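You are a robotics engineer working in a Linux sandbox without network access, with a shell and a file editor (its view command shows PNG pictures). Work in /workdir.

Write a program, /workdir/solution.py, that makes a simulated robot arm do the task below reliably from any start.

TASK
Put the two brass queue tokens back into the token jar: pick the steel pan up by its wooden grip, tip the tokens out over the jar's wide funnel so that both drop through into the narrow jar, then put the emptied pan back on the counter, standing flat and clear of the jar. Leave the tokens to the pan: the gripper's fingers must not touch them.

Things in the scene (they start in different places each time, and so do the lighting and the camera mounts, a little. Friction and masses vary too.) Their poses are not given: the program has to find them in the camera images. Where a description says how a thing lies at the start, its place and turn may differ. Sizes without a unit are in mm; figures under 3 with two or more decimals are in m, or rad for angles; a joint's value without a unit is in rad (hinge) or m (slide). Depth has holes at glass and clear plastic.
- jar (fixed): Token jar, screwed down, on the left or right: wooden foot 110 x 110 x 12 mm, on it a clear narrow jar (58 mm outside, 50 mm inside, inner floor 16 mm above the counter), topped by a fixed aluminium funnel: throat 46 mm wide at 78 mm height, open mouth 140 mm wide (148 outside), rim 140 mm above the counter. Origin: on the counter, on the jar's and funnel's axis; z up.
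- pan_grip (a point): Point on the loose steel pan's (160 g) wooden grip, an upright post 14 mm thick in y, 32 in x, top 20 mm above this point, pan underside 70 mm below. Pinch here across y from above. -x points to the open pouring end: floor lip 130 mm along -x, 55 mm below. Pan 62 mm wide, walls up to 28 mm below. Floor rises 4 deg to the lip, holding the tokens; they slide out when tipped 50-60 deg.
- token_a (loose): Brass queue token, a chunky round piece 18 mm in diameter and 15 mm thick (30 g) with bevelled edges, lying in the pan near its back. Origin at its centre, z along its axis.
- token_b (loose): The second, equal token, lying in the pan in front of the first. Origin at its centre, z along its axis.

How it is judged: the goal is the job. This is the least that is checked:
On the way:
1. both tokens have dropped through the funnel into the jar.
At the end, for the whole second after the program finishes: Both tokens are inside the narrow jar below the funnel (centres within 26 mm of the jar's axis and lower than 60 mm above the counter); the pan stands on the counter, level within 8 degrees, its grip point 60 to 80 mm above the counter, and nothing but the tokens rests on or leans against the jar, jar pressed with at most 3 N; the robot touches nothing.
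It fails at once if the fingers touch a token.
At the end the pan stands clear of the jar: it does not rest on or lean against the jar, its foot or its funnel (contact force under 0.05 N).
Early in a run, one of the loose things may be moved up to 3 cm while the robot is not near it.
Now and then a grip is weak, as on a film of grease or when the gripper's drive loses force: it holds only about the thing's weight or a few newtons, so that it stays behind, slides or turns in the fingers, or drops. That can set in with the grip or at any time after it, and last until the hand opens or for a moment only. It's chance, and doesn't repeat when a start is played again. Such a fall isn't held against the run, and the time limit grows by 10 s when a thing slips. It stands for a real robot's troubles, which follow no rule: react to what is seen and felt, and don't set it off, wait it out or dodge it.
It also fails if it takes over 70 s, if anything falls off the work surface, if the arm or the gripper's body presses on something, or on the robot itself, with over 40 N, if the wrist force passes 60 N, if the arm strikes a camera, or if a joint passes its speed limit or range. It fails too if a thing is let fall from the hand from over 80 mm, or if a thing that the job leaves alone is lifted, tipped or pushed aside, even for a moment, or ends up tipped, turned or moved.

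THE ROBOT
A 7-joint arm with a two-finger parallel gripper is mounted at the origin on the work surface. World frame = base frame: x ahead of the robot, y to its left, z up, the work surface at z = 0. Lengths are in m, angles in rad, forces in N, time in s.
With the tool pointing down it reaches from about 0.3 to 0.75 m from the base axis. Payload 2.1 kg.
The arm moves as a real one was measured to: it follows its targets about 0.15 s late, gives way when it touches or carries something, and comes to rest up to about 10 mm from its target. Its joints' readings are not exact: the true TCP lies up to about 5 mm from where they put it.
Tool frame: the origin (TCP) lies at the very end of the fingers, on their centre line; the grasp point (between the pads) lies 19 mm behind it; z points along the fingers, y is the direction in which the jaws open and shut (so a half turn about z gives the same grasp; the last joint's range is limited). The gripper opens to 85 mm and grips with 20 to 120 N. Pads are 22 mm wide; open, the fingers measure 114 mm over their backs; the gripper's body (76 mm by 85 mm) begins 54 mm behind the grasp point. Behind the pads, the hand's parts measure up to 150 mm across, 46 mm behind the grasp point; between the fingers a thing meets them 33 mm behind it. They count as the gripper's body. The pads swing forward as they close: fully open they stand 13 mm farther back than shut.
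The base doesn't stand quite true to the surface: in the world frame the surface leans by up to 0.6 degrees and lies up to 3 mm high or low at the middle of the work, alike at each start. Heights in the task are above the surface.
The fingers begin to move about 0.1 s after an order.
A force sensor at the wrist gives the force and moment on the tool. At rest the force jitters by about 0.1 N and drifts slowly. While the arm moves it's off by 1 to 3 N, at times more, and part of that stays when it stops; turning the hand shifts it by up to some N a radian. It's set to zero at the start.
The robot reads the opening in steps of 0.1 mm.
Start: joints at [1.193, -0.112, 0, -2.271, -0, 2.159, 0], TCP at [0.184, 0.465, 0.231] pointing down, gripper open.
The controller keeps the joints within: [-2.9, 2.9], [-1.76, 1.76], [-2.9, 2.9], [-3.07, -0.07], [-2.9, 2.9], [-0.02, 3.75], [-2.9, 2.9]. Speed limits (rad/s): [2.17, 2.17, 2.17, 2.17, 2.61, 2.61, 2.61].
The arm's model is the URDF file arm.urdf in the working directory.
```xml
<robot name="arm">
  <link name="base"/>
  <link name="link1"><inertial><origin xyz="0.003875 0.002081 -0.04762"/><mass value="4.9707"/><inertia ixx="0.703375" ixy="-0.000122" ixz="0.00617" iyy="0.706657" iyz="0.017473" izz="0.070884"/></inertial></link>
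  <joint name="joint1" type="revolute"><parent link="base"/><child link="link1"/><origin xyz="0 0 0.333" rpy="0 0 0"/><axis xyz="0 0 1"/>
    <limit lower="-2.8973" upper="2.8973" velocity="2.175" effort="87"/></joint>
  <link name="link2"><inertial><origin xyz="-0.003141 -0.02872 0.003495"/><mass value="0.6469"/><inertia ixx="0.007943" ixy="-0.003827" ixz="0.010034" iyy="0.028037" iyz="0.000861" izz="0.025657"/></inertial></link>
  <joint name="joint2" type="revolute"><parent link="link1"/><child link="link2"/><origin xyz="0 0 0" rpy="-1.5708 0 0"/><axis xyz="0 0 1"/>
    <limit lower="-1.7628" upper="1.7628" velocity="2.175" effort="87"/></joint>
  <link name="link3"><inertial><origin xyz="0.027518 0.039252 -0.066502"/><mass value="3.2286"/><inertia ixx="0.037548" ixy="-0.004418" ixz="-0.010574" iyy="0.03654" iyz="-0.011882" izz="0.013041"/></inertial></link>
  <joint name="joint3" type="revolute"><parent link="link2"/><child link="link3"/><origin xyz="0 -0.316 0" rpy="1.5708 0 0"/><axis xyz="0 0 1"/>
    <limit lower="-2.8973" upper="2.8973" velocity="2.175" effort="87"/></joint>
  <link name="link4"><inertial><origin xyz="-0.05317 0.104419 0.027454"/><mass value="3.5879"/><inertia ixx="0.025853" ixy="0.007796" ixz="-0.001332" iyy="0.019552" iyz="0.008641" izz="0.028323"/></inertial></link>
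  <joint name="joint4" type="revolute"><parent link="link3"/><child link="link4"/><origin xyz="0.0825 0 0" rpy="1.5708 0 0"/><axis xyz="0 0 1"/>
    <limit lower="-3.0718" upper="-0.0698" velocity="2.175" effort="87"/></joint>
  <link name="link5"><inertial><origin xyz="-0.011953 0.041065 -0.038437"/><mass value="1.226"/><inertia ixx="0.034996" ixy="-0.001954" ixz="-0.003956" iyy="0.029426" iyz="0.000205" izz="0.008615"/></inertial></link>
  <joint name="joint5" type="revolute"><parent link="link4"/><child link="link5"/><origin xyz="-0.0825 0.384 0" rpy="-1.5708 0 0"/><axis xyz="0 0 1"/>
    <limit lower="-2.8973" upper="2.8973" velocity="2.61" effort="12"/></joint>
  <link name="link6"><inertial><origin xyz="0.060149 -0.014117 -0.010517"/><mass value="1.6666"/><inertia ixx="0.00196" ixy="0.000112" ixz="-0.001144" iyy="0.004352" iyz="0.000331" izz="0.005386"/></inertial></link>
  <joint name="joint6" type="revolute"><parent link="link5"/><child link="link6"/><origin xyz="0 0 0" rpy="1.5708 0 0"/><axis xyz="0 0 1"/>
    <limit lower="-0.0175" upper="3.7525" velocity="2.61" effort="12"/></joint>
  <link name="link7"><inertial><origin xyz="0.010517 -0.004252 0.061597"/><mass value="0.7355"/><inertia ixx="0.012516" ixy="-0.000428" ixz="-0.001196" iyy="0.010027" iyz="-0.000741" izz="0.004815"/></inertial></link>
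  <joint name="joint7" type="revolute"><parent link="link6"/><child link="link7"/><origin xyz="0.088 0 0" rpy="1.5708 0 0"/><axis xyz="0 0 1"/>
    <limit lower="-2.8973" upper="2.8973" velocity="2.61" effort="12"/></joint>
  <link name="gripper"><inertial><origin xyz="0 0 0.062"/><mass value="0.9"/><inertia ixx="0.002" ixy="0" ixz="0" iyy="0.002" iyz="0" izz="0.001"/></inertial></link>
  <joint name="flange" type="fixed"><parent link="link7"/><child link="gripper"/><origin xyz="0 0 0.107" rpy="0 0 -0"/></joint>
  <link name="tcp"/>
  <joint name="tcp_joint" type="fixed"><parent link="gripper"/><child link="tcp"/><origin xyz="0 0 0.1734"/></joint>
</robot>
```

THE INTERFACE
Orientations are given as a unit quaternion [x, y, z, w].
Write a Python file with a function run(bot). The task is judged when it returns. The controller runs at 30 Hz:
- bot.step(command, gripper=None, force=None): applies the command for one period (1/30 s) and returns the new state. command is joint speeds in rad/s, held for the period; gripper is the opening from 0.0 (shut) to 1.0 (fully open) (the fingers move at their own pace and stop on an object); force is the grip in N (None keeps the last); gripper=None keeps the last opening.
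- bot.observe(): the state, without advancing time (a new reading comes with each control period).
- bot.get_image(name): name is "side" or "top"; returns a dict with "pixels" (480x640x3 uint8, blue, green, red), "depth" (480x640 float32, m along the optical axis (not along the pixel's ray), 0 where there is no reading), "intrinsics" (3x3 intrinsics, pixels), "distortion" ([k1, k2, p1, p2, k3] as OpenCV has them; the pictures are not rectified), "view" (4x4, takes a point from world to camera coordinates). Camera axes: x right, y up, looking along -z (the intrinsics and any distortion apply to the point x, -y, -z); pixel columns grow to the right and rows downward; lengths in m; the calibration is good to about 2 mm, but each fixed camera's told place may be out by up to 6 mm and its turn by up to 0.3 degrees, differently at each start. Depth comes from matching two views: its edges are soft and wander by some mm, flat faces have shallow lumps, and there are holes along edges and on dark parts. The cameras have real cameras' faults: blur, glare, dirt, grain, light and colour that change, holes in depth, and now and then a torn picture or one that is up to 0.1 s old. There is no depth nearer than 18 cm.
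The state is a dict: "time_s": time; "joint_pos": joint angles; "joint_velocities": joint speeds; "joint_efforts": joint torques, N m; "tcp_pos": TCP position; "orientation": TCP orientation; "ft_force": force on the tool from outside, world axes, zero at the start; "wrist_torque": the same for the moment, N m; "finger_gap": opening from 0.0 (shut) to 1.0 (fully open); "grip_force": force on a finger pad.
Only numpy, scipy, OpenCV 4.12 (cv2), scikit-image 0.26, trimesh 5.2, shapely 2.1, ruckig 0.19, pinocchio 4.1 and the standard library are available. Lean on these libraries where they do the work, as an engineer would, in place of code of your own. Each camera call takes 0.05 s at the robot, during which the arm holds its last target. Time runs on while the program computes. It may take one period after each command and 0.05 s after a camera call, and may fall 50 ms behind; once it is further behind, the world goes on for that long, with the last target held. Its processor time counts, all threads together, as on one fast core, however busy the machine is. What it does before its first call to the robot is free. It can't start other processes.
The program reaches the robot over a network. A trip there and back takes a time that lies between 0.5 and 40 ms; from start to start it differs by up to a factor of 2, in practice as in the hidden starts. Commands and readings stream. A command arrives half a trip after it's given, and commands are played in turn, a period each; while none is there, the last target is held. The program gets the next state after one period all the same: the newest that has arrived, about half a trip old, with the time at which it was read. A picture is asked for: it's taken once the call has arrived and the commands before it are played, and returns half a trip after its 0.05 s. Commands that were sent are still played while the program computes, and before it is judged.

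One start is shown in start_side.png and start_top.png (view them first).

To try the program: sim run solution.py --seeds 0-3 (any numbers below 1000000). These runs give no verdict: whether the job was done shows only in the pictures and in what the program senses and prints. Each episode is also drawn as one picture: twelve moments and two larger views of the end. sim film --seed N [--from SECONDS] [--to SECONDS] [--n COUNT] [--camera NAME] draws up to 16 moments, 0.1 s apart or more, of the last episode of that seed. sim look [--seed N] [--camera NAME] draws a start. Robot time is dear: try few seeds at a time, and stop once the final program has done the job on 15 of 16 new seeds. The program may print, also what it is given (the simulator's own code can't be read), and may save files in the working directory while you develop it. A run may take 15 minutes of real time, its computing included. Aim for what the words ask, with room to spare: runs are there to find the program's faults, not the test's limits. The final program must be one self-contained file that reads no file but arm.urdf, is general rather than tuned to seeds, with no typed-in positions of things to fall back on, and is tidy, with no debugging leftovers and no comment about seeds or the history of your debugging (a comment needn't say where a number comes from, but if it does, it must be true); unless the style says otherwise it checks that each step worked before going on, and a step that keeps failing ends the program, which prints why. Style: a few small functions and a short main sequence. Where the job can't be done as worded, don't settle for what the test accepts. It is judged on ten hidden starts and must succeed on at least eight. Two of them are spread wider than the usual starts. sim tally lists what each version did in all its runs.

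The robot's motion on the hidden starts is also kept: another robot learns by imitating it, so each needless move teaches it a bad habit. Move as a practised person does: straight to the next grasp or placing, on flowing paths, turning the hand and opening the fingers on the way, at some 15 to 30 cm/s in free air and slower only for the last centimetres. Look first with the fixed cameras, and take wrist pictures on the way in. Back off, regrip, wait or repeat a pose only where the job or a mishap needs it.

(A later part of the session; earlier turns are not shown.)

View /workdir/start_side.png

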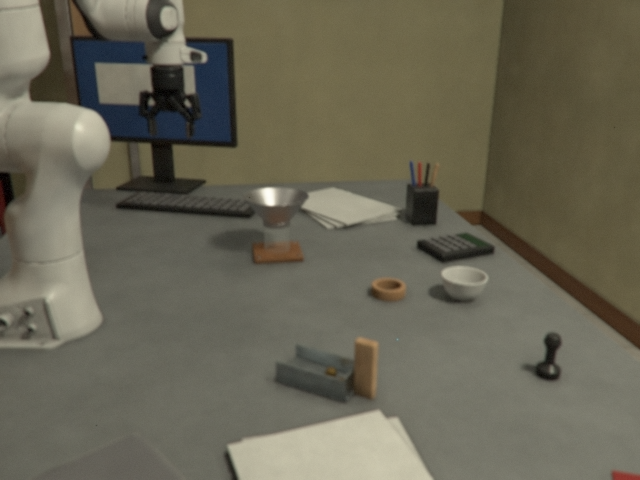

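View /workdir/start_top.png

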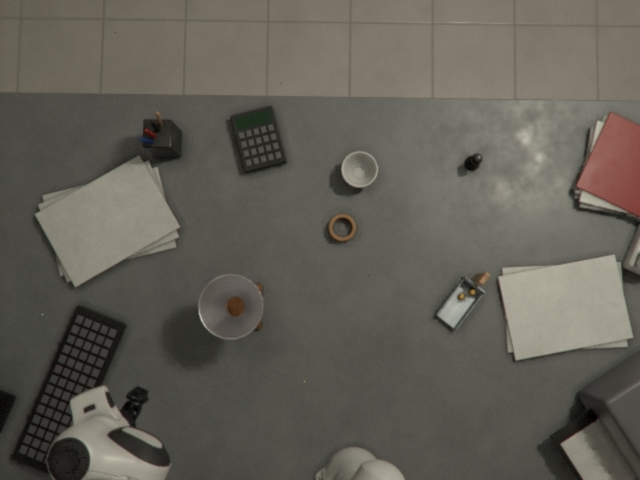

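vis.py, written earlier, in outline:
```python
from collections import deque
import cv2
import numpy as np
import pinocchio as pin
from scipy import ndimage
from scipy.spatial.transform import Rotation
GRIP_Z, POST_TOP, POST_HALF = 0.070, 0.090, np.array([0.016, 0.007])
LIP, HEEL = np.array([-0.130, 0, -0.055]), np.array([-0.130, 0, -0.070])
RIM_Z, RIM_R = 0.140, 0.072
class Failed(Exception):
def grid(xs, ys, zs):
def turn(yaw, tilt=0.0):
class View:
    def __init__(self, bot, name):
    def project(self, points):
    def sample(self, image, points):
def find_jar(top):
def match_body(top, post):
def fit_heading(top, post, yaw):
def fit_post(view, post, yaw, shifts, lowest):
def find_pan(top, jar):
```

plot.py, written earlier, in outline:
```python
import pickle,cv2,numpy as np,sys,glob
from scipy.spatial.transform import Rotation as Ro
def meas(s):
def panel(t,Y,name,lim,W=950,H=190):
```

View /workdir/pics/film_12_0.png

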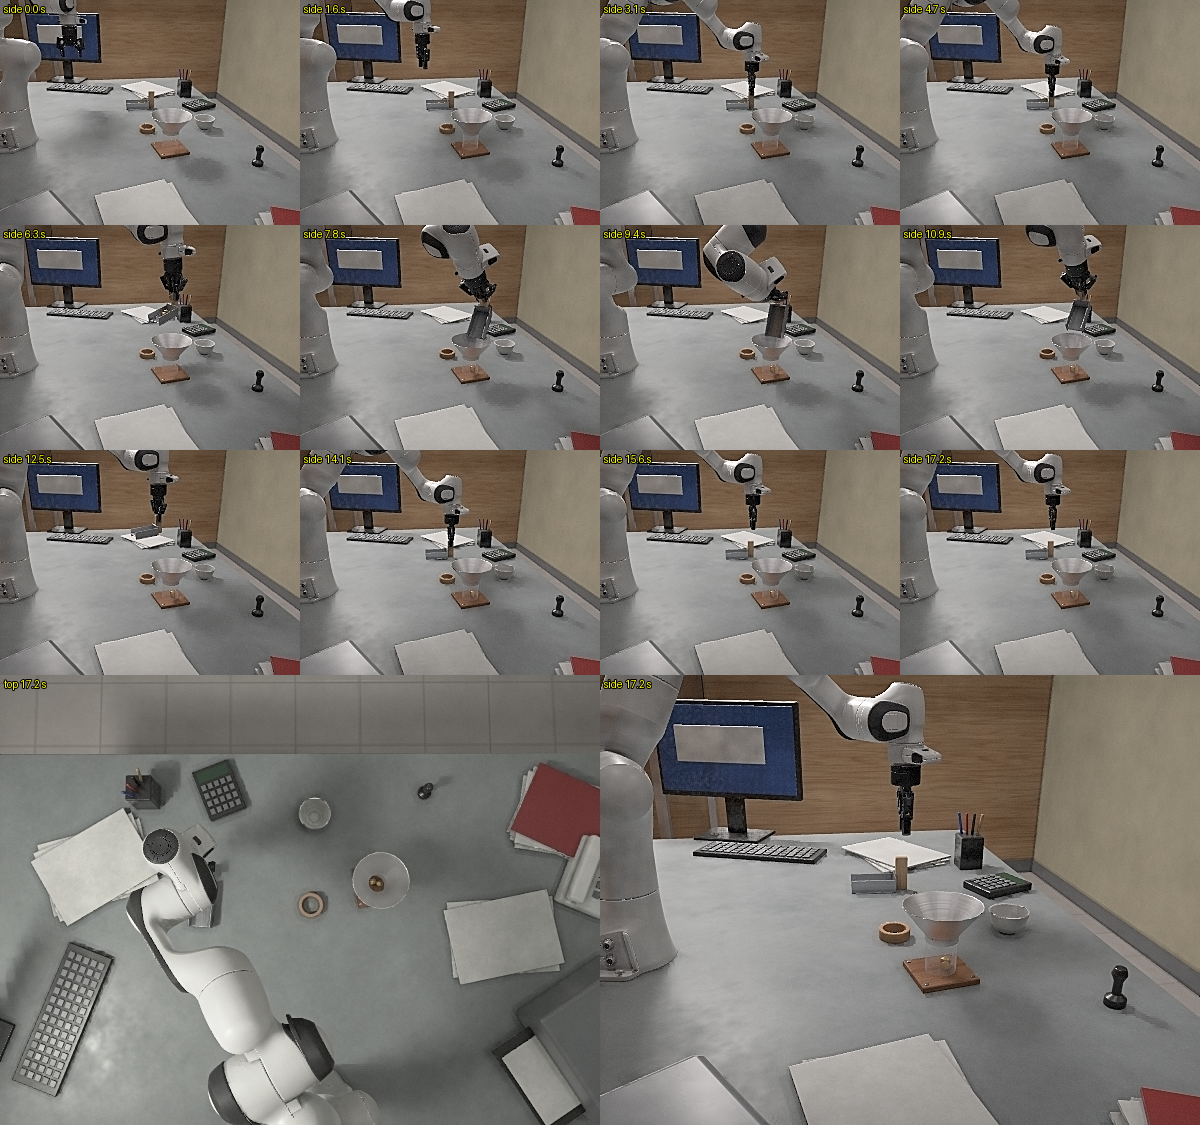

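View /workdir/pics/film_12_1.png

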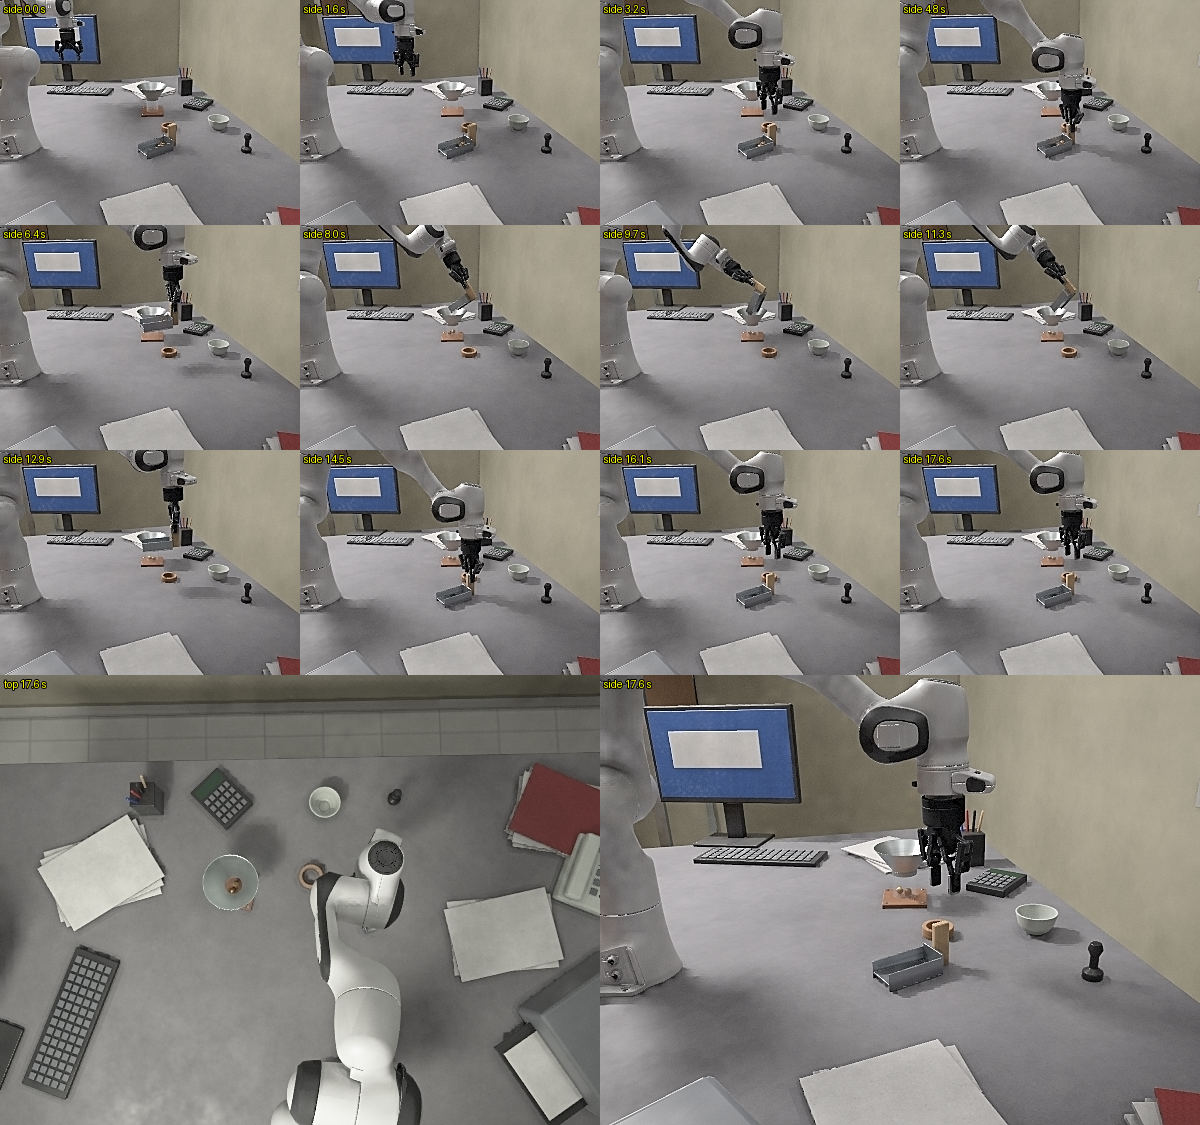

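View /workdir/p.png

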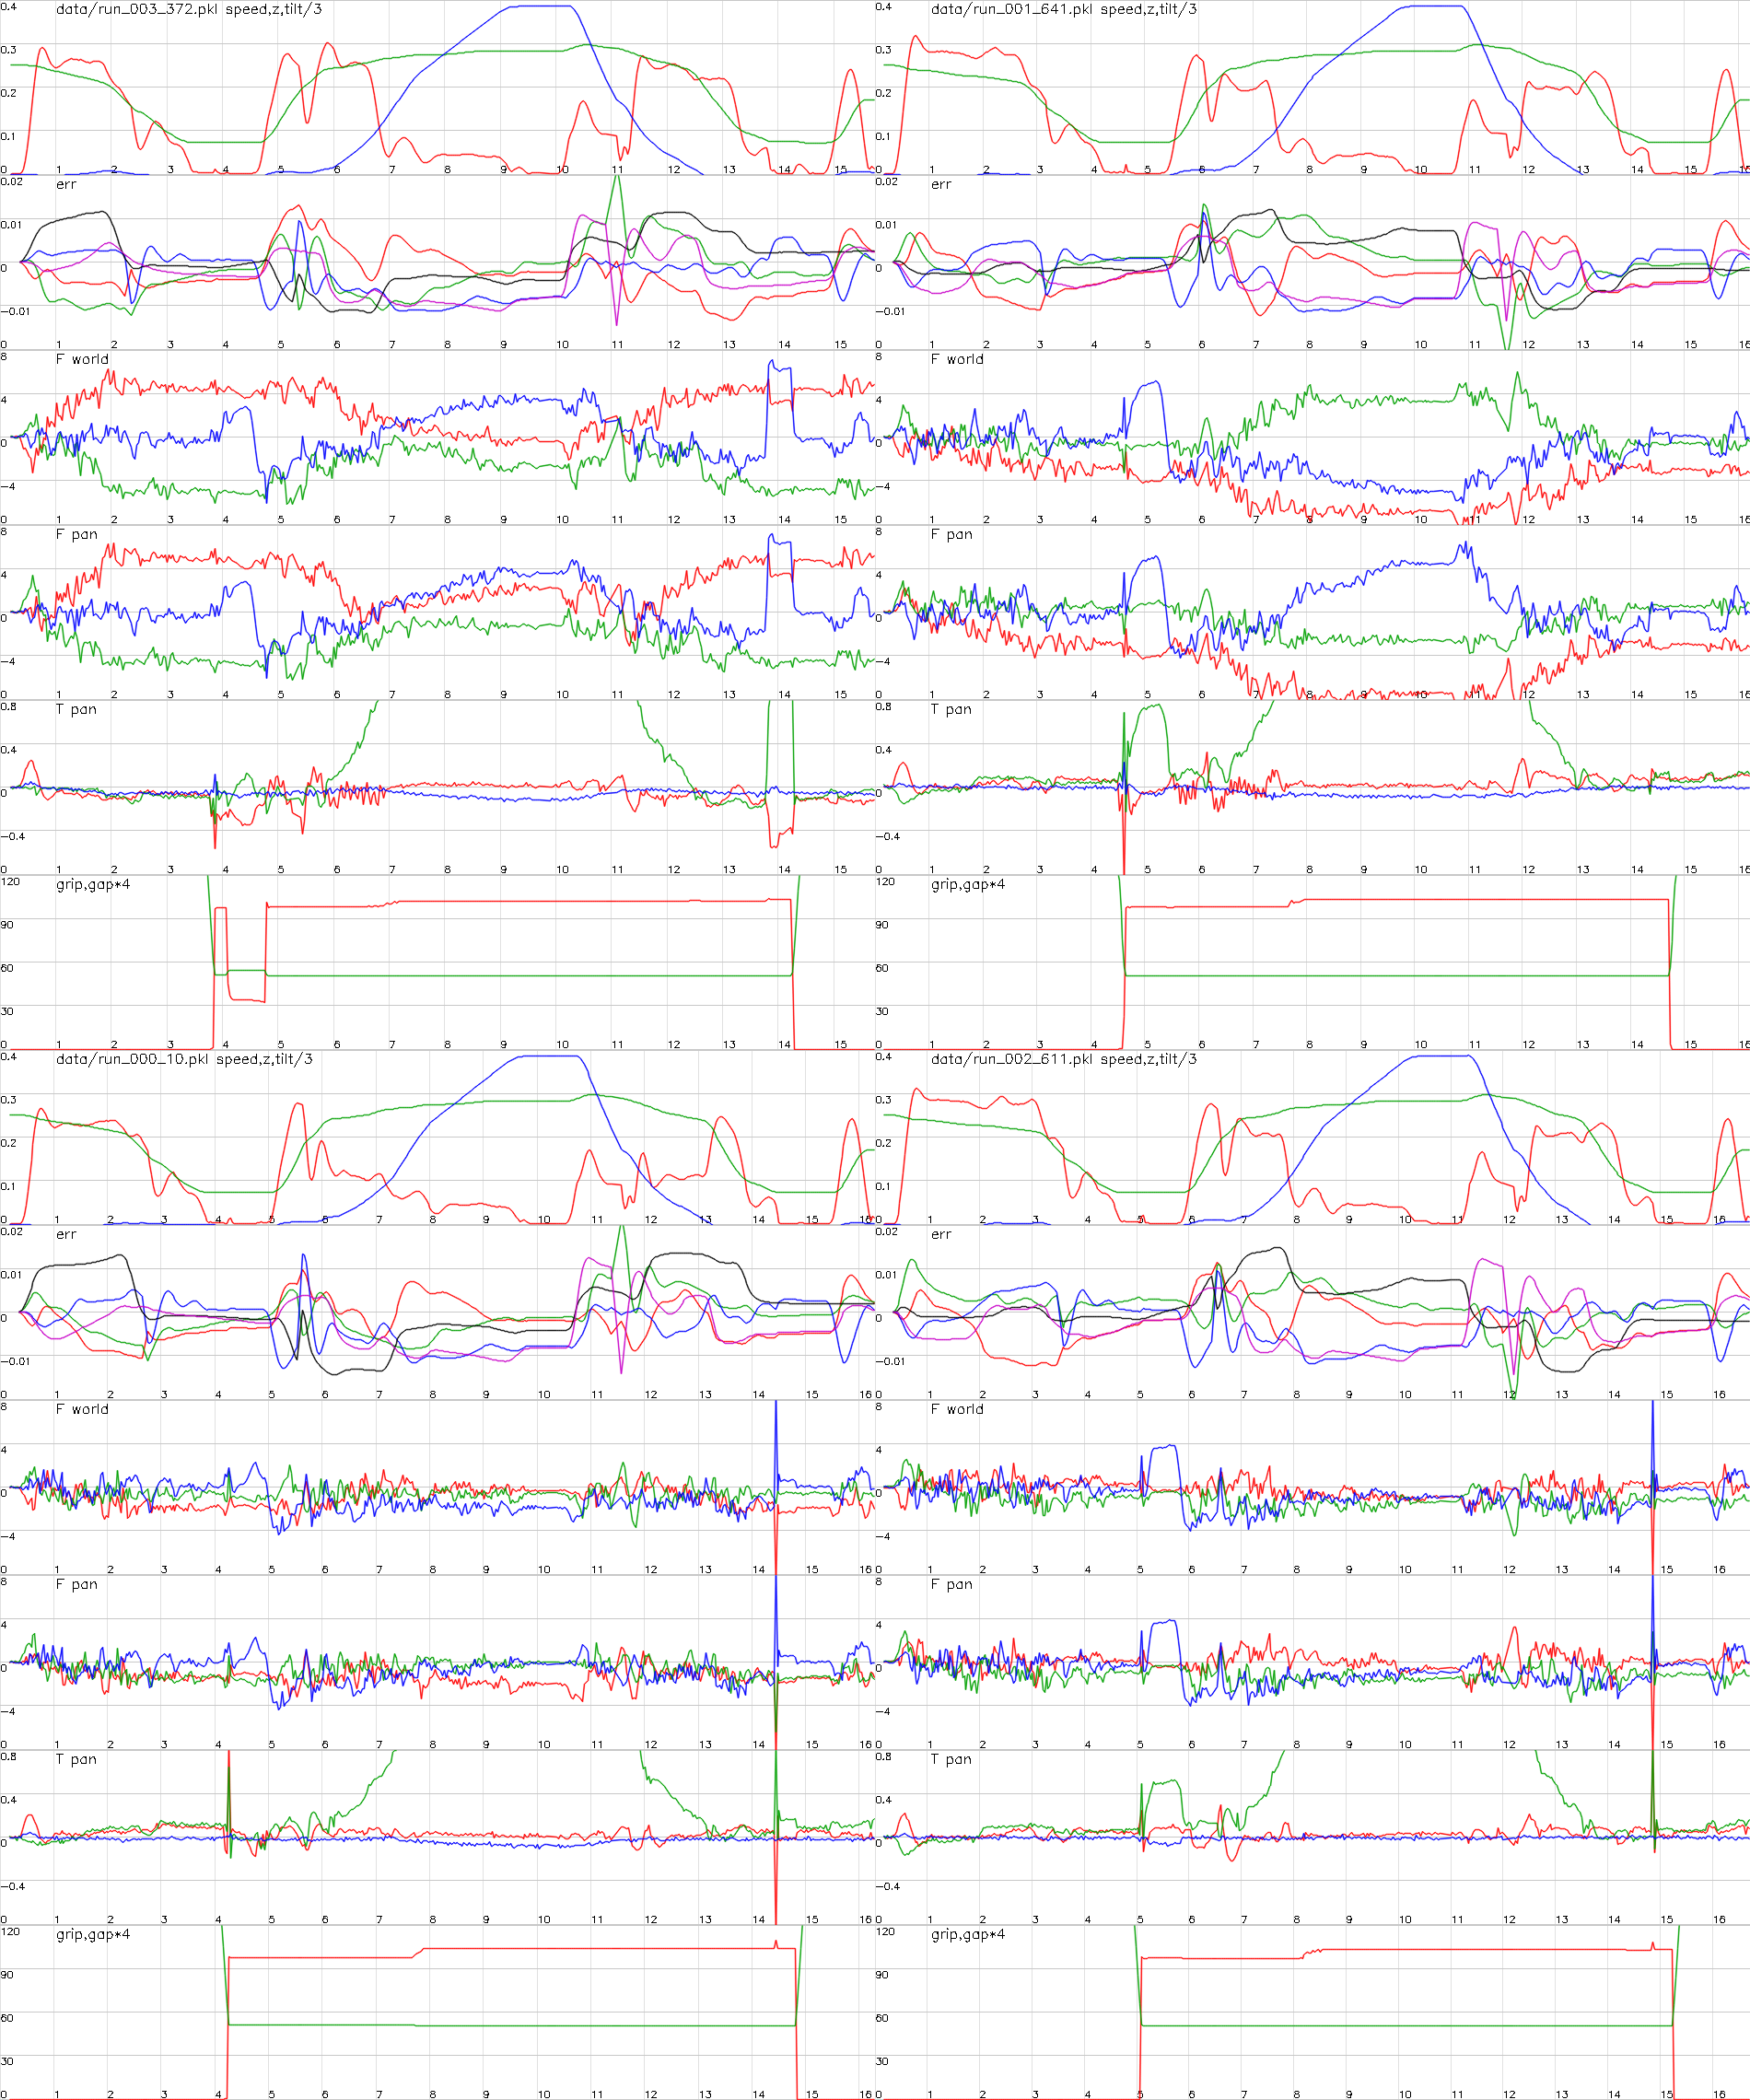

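```bash
cd /workdir; sim film --seed 2 --from 7.2 --to 9.45 --n 16 --camera side; cat > t6.py <<'E'
import pickle,glob,sys
from vis import *
class B:
    def __init__(s,im):s.im=im
    def get_image(s,n):return s.im
def V(i):View.rays.clear();return View(B(i[2]),i[0])
if __name__=='__main__':
  rows=[]
  for r in(3,1,0,2):
    S,I=pickle.load(open(glob.glob('data/run_%03d*'%r)[0],'rb'));jar=find_jar(V(I[0]));row=[]
    for k,z,h in((1,.04,30),(4,.04,30),(0,.03,20),(9,.03,20),(3,0,0),(4,.19,80),(6,.19,80),(7,.19,80)):
        v=V(I[k]);c=np.r_[jar,z]
        if h==0:c=S[I[k][1]]['tcp_pos'];h=90
        u=v.project(c);row.append(cv2.resize(cv2.getRectSubPix(I[k][2]['pixels'],(2*h,2*h),(float(u[0]),float(u[1]))),(250,250),interpolation=cv2.INTER_CUBIC))
    rows.append(np.hstack(row))
  cv2.imwrite('o.png',np.vstack(rows))
E
python3 t6.py
```

View /workdir/o.png

```text
picture: /workdir/pics/part_0_2.png
```

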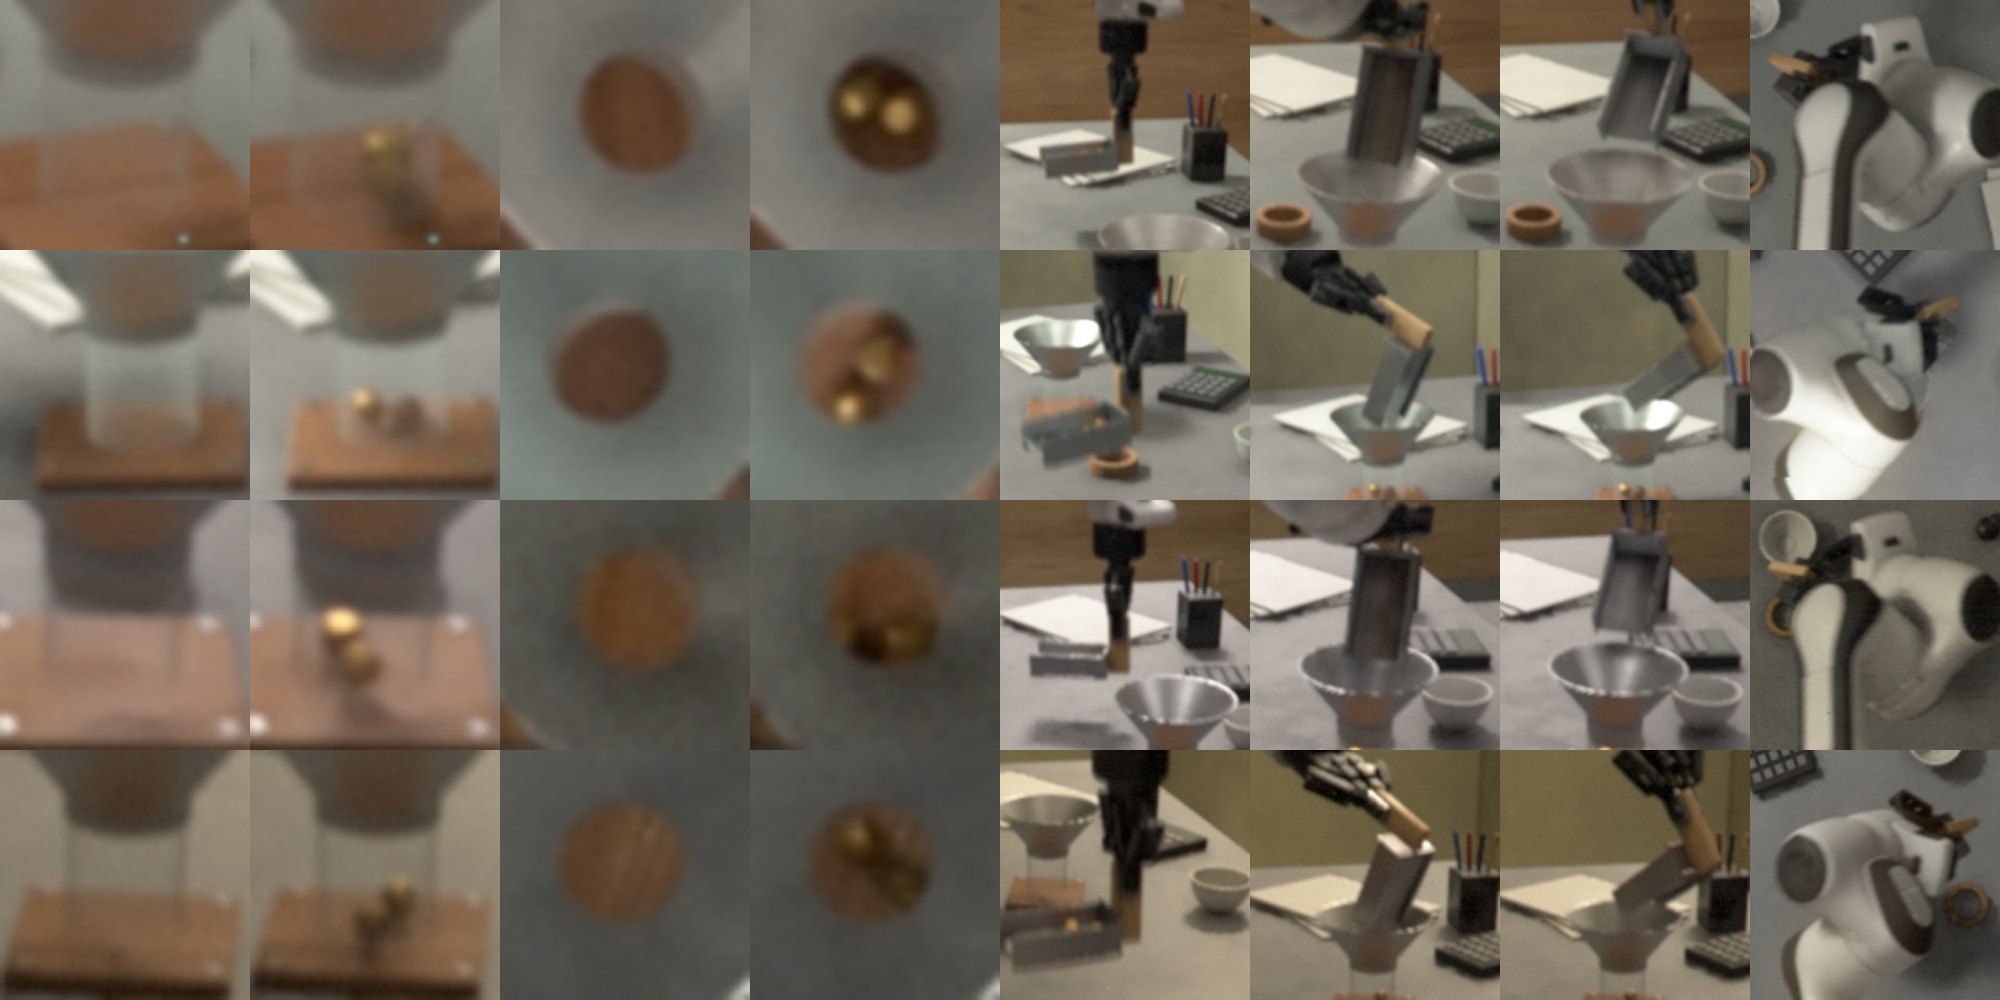

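View /workdir/pics/part_0_2.png

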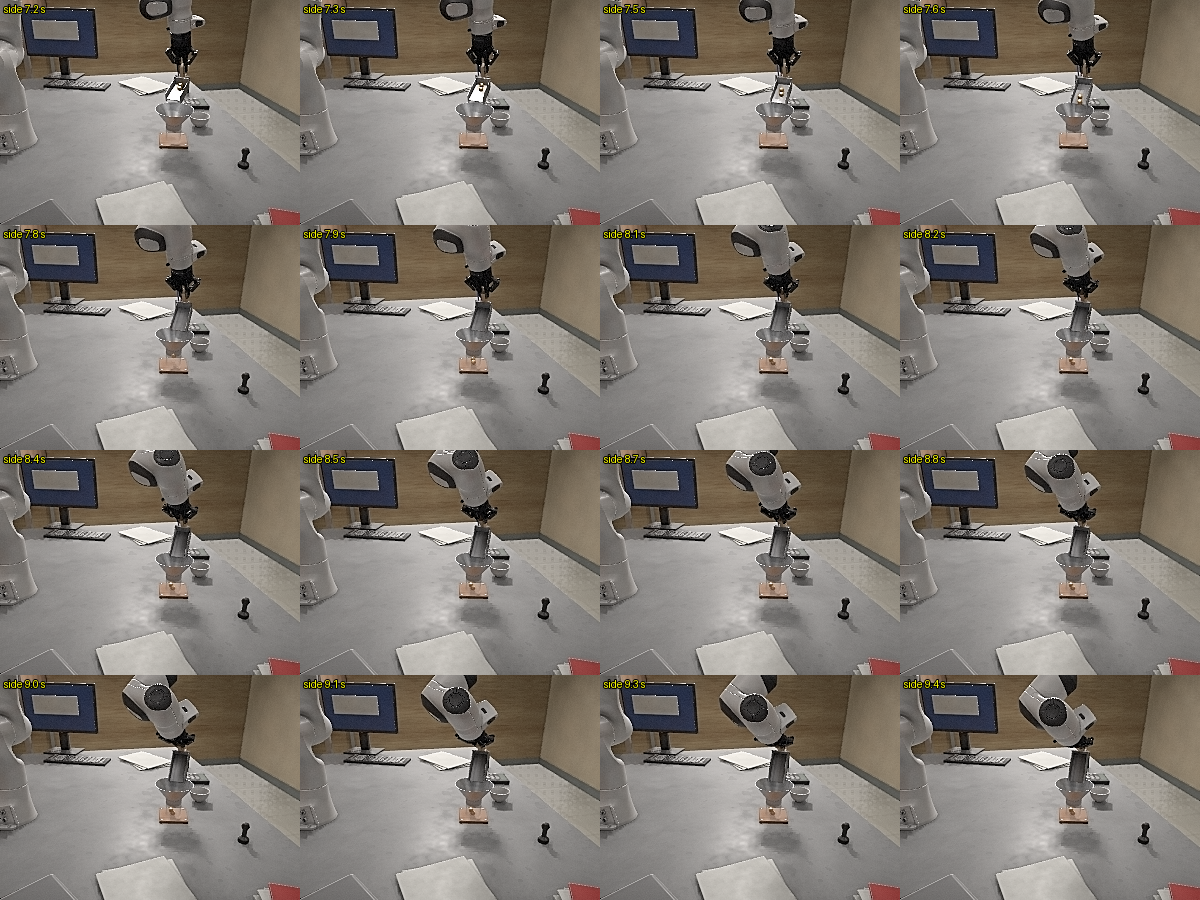

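```bash
cd /workdir; cat > t7.py <<'E'
from t6 import *
from plot import meas
def sag(side,pose,jar):
    P=np.dstack([side.points[...,:2],side.height]).reshape(-1,3)
    P=P[(abs(P-pose[:3])<.17).all(1)&(P[:,2]>.018)]
    P=P[(np.linalg.norm(P[:,:2]-jar,axis=1)>.09)|(P[:,2]>.155)]
    x,y,z=((P-pose[:3])@turn(*pose[3:])).T
    r=np.hypot(x,z);a=np.arctan2(-z,-x);k=(abs(y)<.045)&(r>.095)&(r<.15)&(a>-.4)&(a<1.7)
    return k.sum(),np.degrees(np.percentile(a[k],[5,15,50,85])).round(1) if k.sum() else None
rows=[]
for r in(3,1,0,2):
    S,I=pickle.load(open(glob.glob('data/run_%03d*'%r)[0],'rb'));top=V(I[0]);jar=find_jar(top);p,y=find_pan(top,jar)
    for k in(1,2,3,4,6,8):
        pose=meas(S[I[k][1]-1])[0] if k in(3,4,6) else np.r_[p,.07,y,0]
        if k in(3,6):pose=meas(S[I[k][1]])[0]*.5+pose*.5
        print(r,k,pose.round(2),sag(V(I[k]),pose,jar))
    row=[]
    for k,z,h in((1,.04,30),(4,.04,30),(8,.04,30),(0,.03,20),(9,.03,20)):
        v=V(I[k]);u=v.project(np.r_[jar,z]);f=np.log(cv2.GaussianBlur(I[k][2]['pixels'].astype(np.float32),(0,0),1)+5);w=f[...,1]-.5*(f[...,0]+f[...,2])
        w=cv2.getRectSubPix(w,(2*h,2*h),(float(u[0]),float(u[1])));w-=np.median(w)
        row.append(cv2.resize(cv2.applyColorMap(np.clip((w+.05)/.25*255,0,255).astype(np.uint8),cv2.COLORMAP_TURBO),(250,250),interpolation=0))
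    rows.append(np.hstack(row))
cv2.imwrite('o.png',np.vstack(rows))
for i in range(8):
    d=pickle.load(open(f'data/s{i}.pkl','rb'));top=V(('top',0,d['top'][0]));jar=find_jar(top);p,y=find_pan(top,jar)
    print(i,[sag(V(('side',0,s)),np.r_[p,.07,y,0],jar) for s in d['side']])
E
python3 t7.py
```

View /workdir/o.png

```text
3 1 [ 0.59  0.31  0.07 -0.09  0.  ] (np.int64(234), array([20.4, 21.3, 23.8, 26.9]))
3 2 [ 0.59  0.31  0.07 -0.09  0.  ] (np.int64(296), array([19.4, 20.1, 21.9, 25.2]))
3 3 [0.61 0.25 0.18 0.04 0.01] (np.int64(472), array([25. , 26.1, 31.7, 42.6]))
3 4 [ 0.57 -0.14  0.28  0.93  1.16] (np.int64(1165), array([28.5, 32.2, 37.3, 45.7]))
3 6 [ 0.62 -0.06  0.29  0.97  0.59] (np.int64(1117), array([27.5, 30. , 34.2, 42.1]))
3 8 [ 0.59  0.31  0.07 -0.09  0.  ] (np.int64(303), array([18.2, 19.1, 22.1, 25.7]))
1 1 [ 0.56 -0.11  0.07  0.37  0.  ] (np.int64(327), array([19.4, 20.5, 23.4, 27.6]))
1 2 [ 0.56 -0.11  0.07  0.37  0.  ] (np.int64(325), array([19.3, 20.5, 23.2, 27.7]))
1 3 [ 0.59 -0.07  0.17  0.22  0.03] (np.int64(1111), array([25.7, 27.2, 31.2, 40.4]))
1 4 [ 0.57  0.23  0.28 -0.78  1.16] (np.int64(387), array([24. , 27.1, 32.7, 38.8]))
1 6 [ 0.63  0.16  0.29 -0.84  0.59] (np.int64(374), array([20.8, 23.8, 29.9, 38.3]))
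1 8 [ 0.56 -0.11  0.07  0.37  0.  ] (np.int64(448), array([19.5, 20.8, 23.4, 27.7]))
0 1 [ 0.58  0.17  0.07 -0.47  0.  ] (np.int64(355), array([19.5, 20.3, 22.6, 26. ]))
0 2 [ 0.58  0.17  0.07 -0.47  0.  ] (np.int64(382), array([19.5, 20.5, 23.4, 27.7]))
0 3 [ 0.59  0.15  0.16 -0.32  0.02] (np.int64(501), array([28.2, 29.7, 35.9, 44.3]))
0 4 [ 0.6  -0.09  0.28  1.03  1.16] (np.int64(912), array([26.8, 29.6, 34.4, 40.5]))
0 6 [ 0.64 -0.    0.29  1.07  0.59] (np.int64(1019), array([25.1, 29. , 32.8, 39.9]))
0 8 [ 0.58  0.17  0.07 -0.47  0.  ] (np.int64(312), array([19.9, 20.7, 23. , 26. ]))
2 1 [ 0.54 -0.26  0.07  0.17  0.  ] (np.int64(605), array([19.1, 20. , 23. , 27.1]))
2 2 [ 0.54 -0.26  0.07  0.17  0.  ] (np.int64(547), array([19.9, 20.7, 23.7, 27.6]))
2 3 [ 0.57 -0.22  0.17  0.04  0.03] (np.int64(1373), array([24.3, 26.1, 30.9, 38.6]))
2 4 [ 0.57  0.11  0.28 -0.98  1.16] (np.int64(557), array([21.4, 26.8, 32.8, 39.2]))
2 6 [ 0.61  0.02  0.29 -1.03  0.59] (np.int64(443), array([18.9, 21.8, 27.8, 37.2]))
2 8 [ 0.54 -0.26  0.07  0.17  0.  ] (np.int64(574), array([19.8, 20.7, 23.5, 27.4]))
0 [(np.int64(234), array([20.4, 21.3, 23.8, 26.9])), (np.int64(242), array([19.9, 20.6, 22.5, 27. ])), (np.int64(254), array([20.1, 20.7, 23.6, 26.6]))]
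1 [(np.int64(327), array([19.4, 20.5, 23.4, 27.6])), (np.int64(363), array([19.8, 20.9, 23.6, 28.2])), (np.int64(280), array([20.2, 21. , 23.5, 27.7]))]
2 [(np.int64(355), array([19.5, 20.3, 22.6, 26. ])), (np.int64(289), array([21. , 22.1, 24.5, 27.3])), (np.int64(373), array([19.4, 20.3, 22.9, 26.3]))]
3 [(np.int64(605), array([19.1, 20. , 23. , 27.1])), (np.int64(583), array([19.7, 20.7, 23.7, 27.2])), (np.int64(568), array([20. , 20.8, 23.4, 27.3]))]
4 [(np.int64(204), array([21. , 22.2, 26.1, 29.6])), (np.int64(203), array([21.2, 22.5, 25.3, 29.5])), (np.int64(177), array([20.2, 21.2, 24.6, 27.9]))]
5 [(np.int64(677), array([18.4, 19.7, 23.1, 26.9])), (np.int64(649), array([17.7, 19. , 22.6, 26.5])), (np.int64(582), array([18.9, 20.3, 23.6, 27.2]))]
6 [(np.int64(348), array([17.9, 19.1, 22.5, 26.4])), (np.int64(306), array([20. , 20.7, 23. , 27.2])), (np.int64(318), array([18.1, 19.5, 22.5, 27.4]))]
7 [(np.int64(481), array([18.5, 19.6, 22.8, 27.4])), (np.int64(543), array([18.1, 19.1, 22.8, 27.2])), (np.int64(515), array([19.5, 20.4, 23.6, 28.2]))]
```

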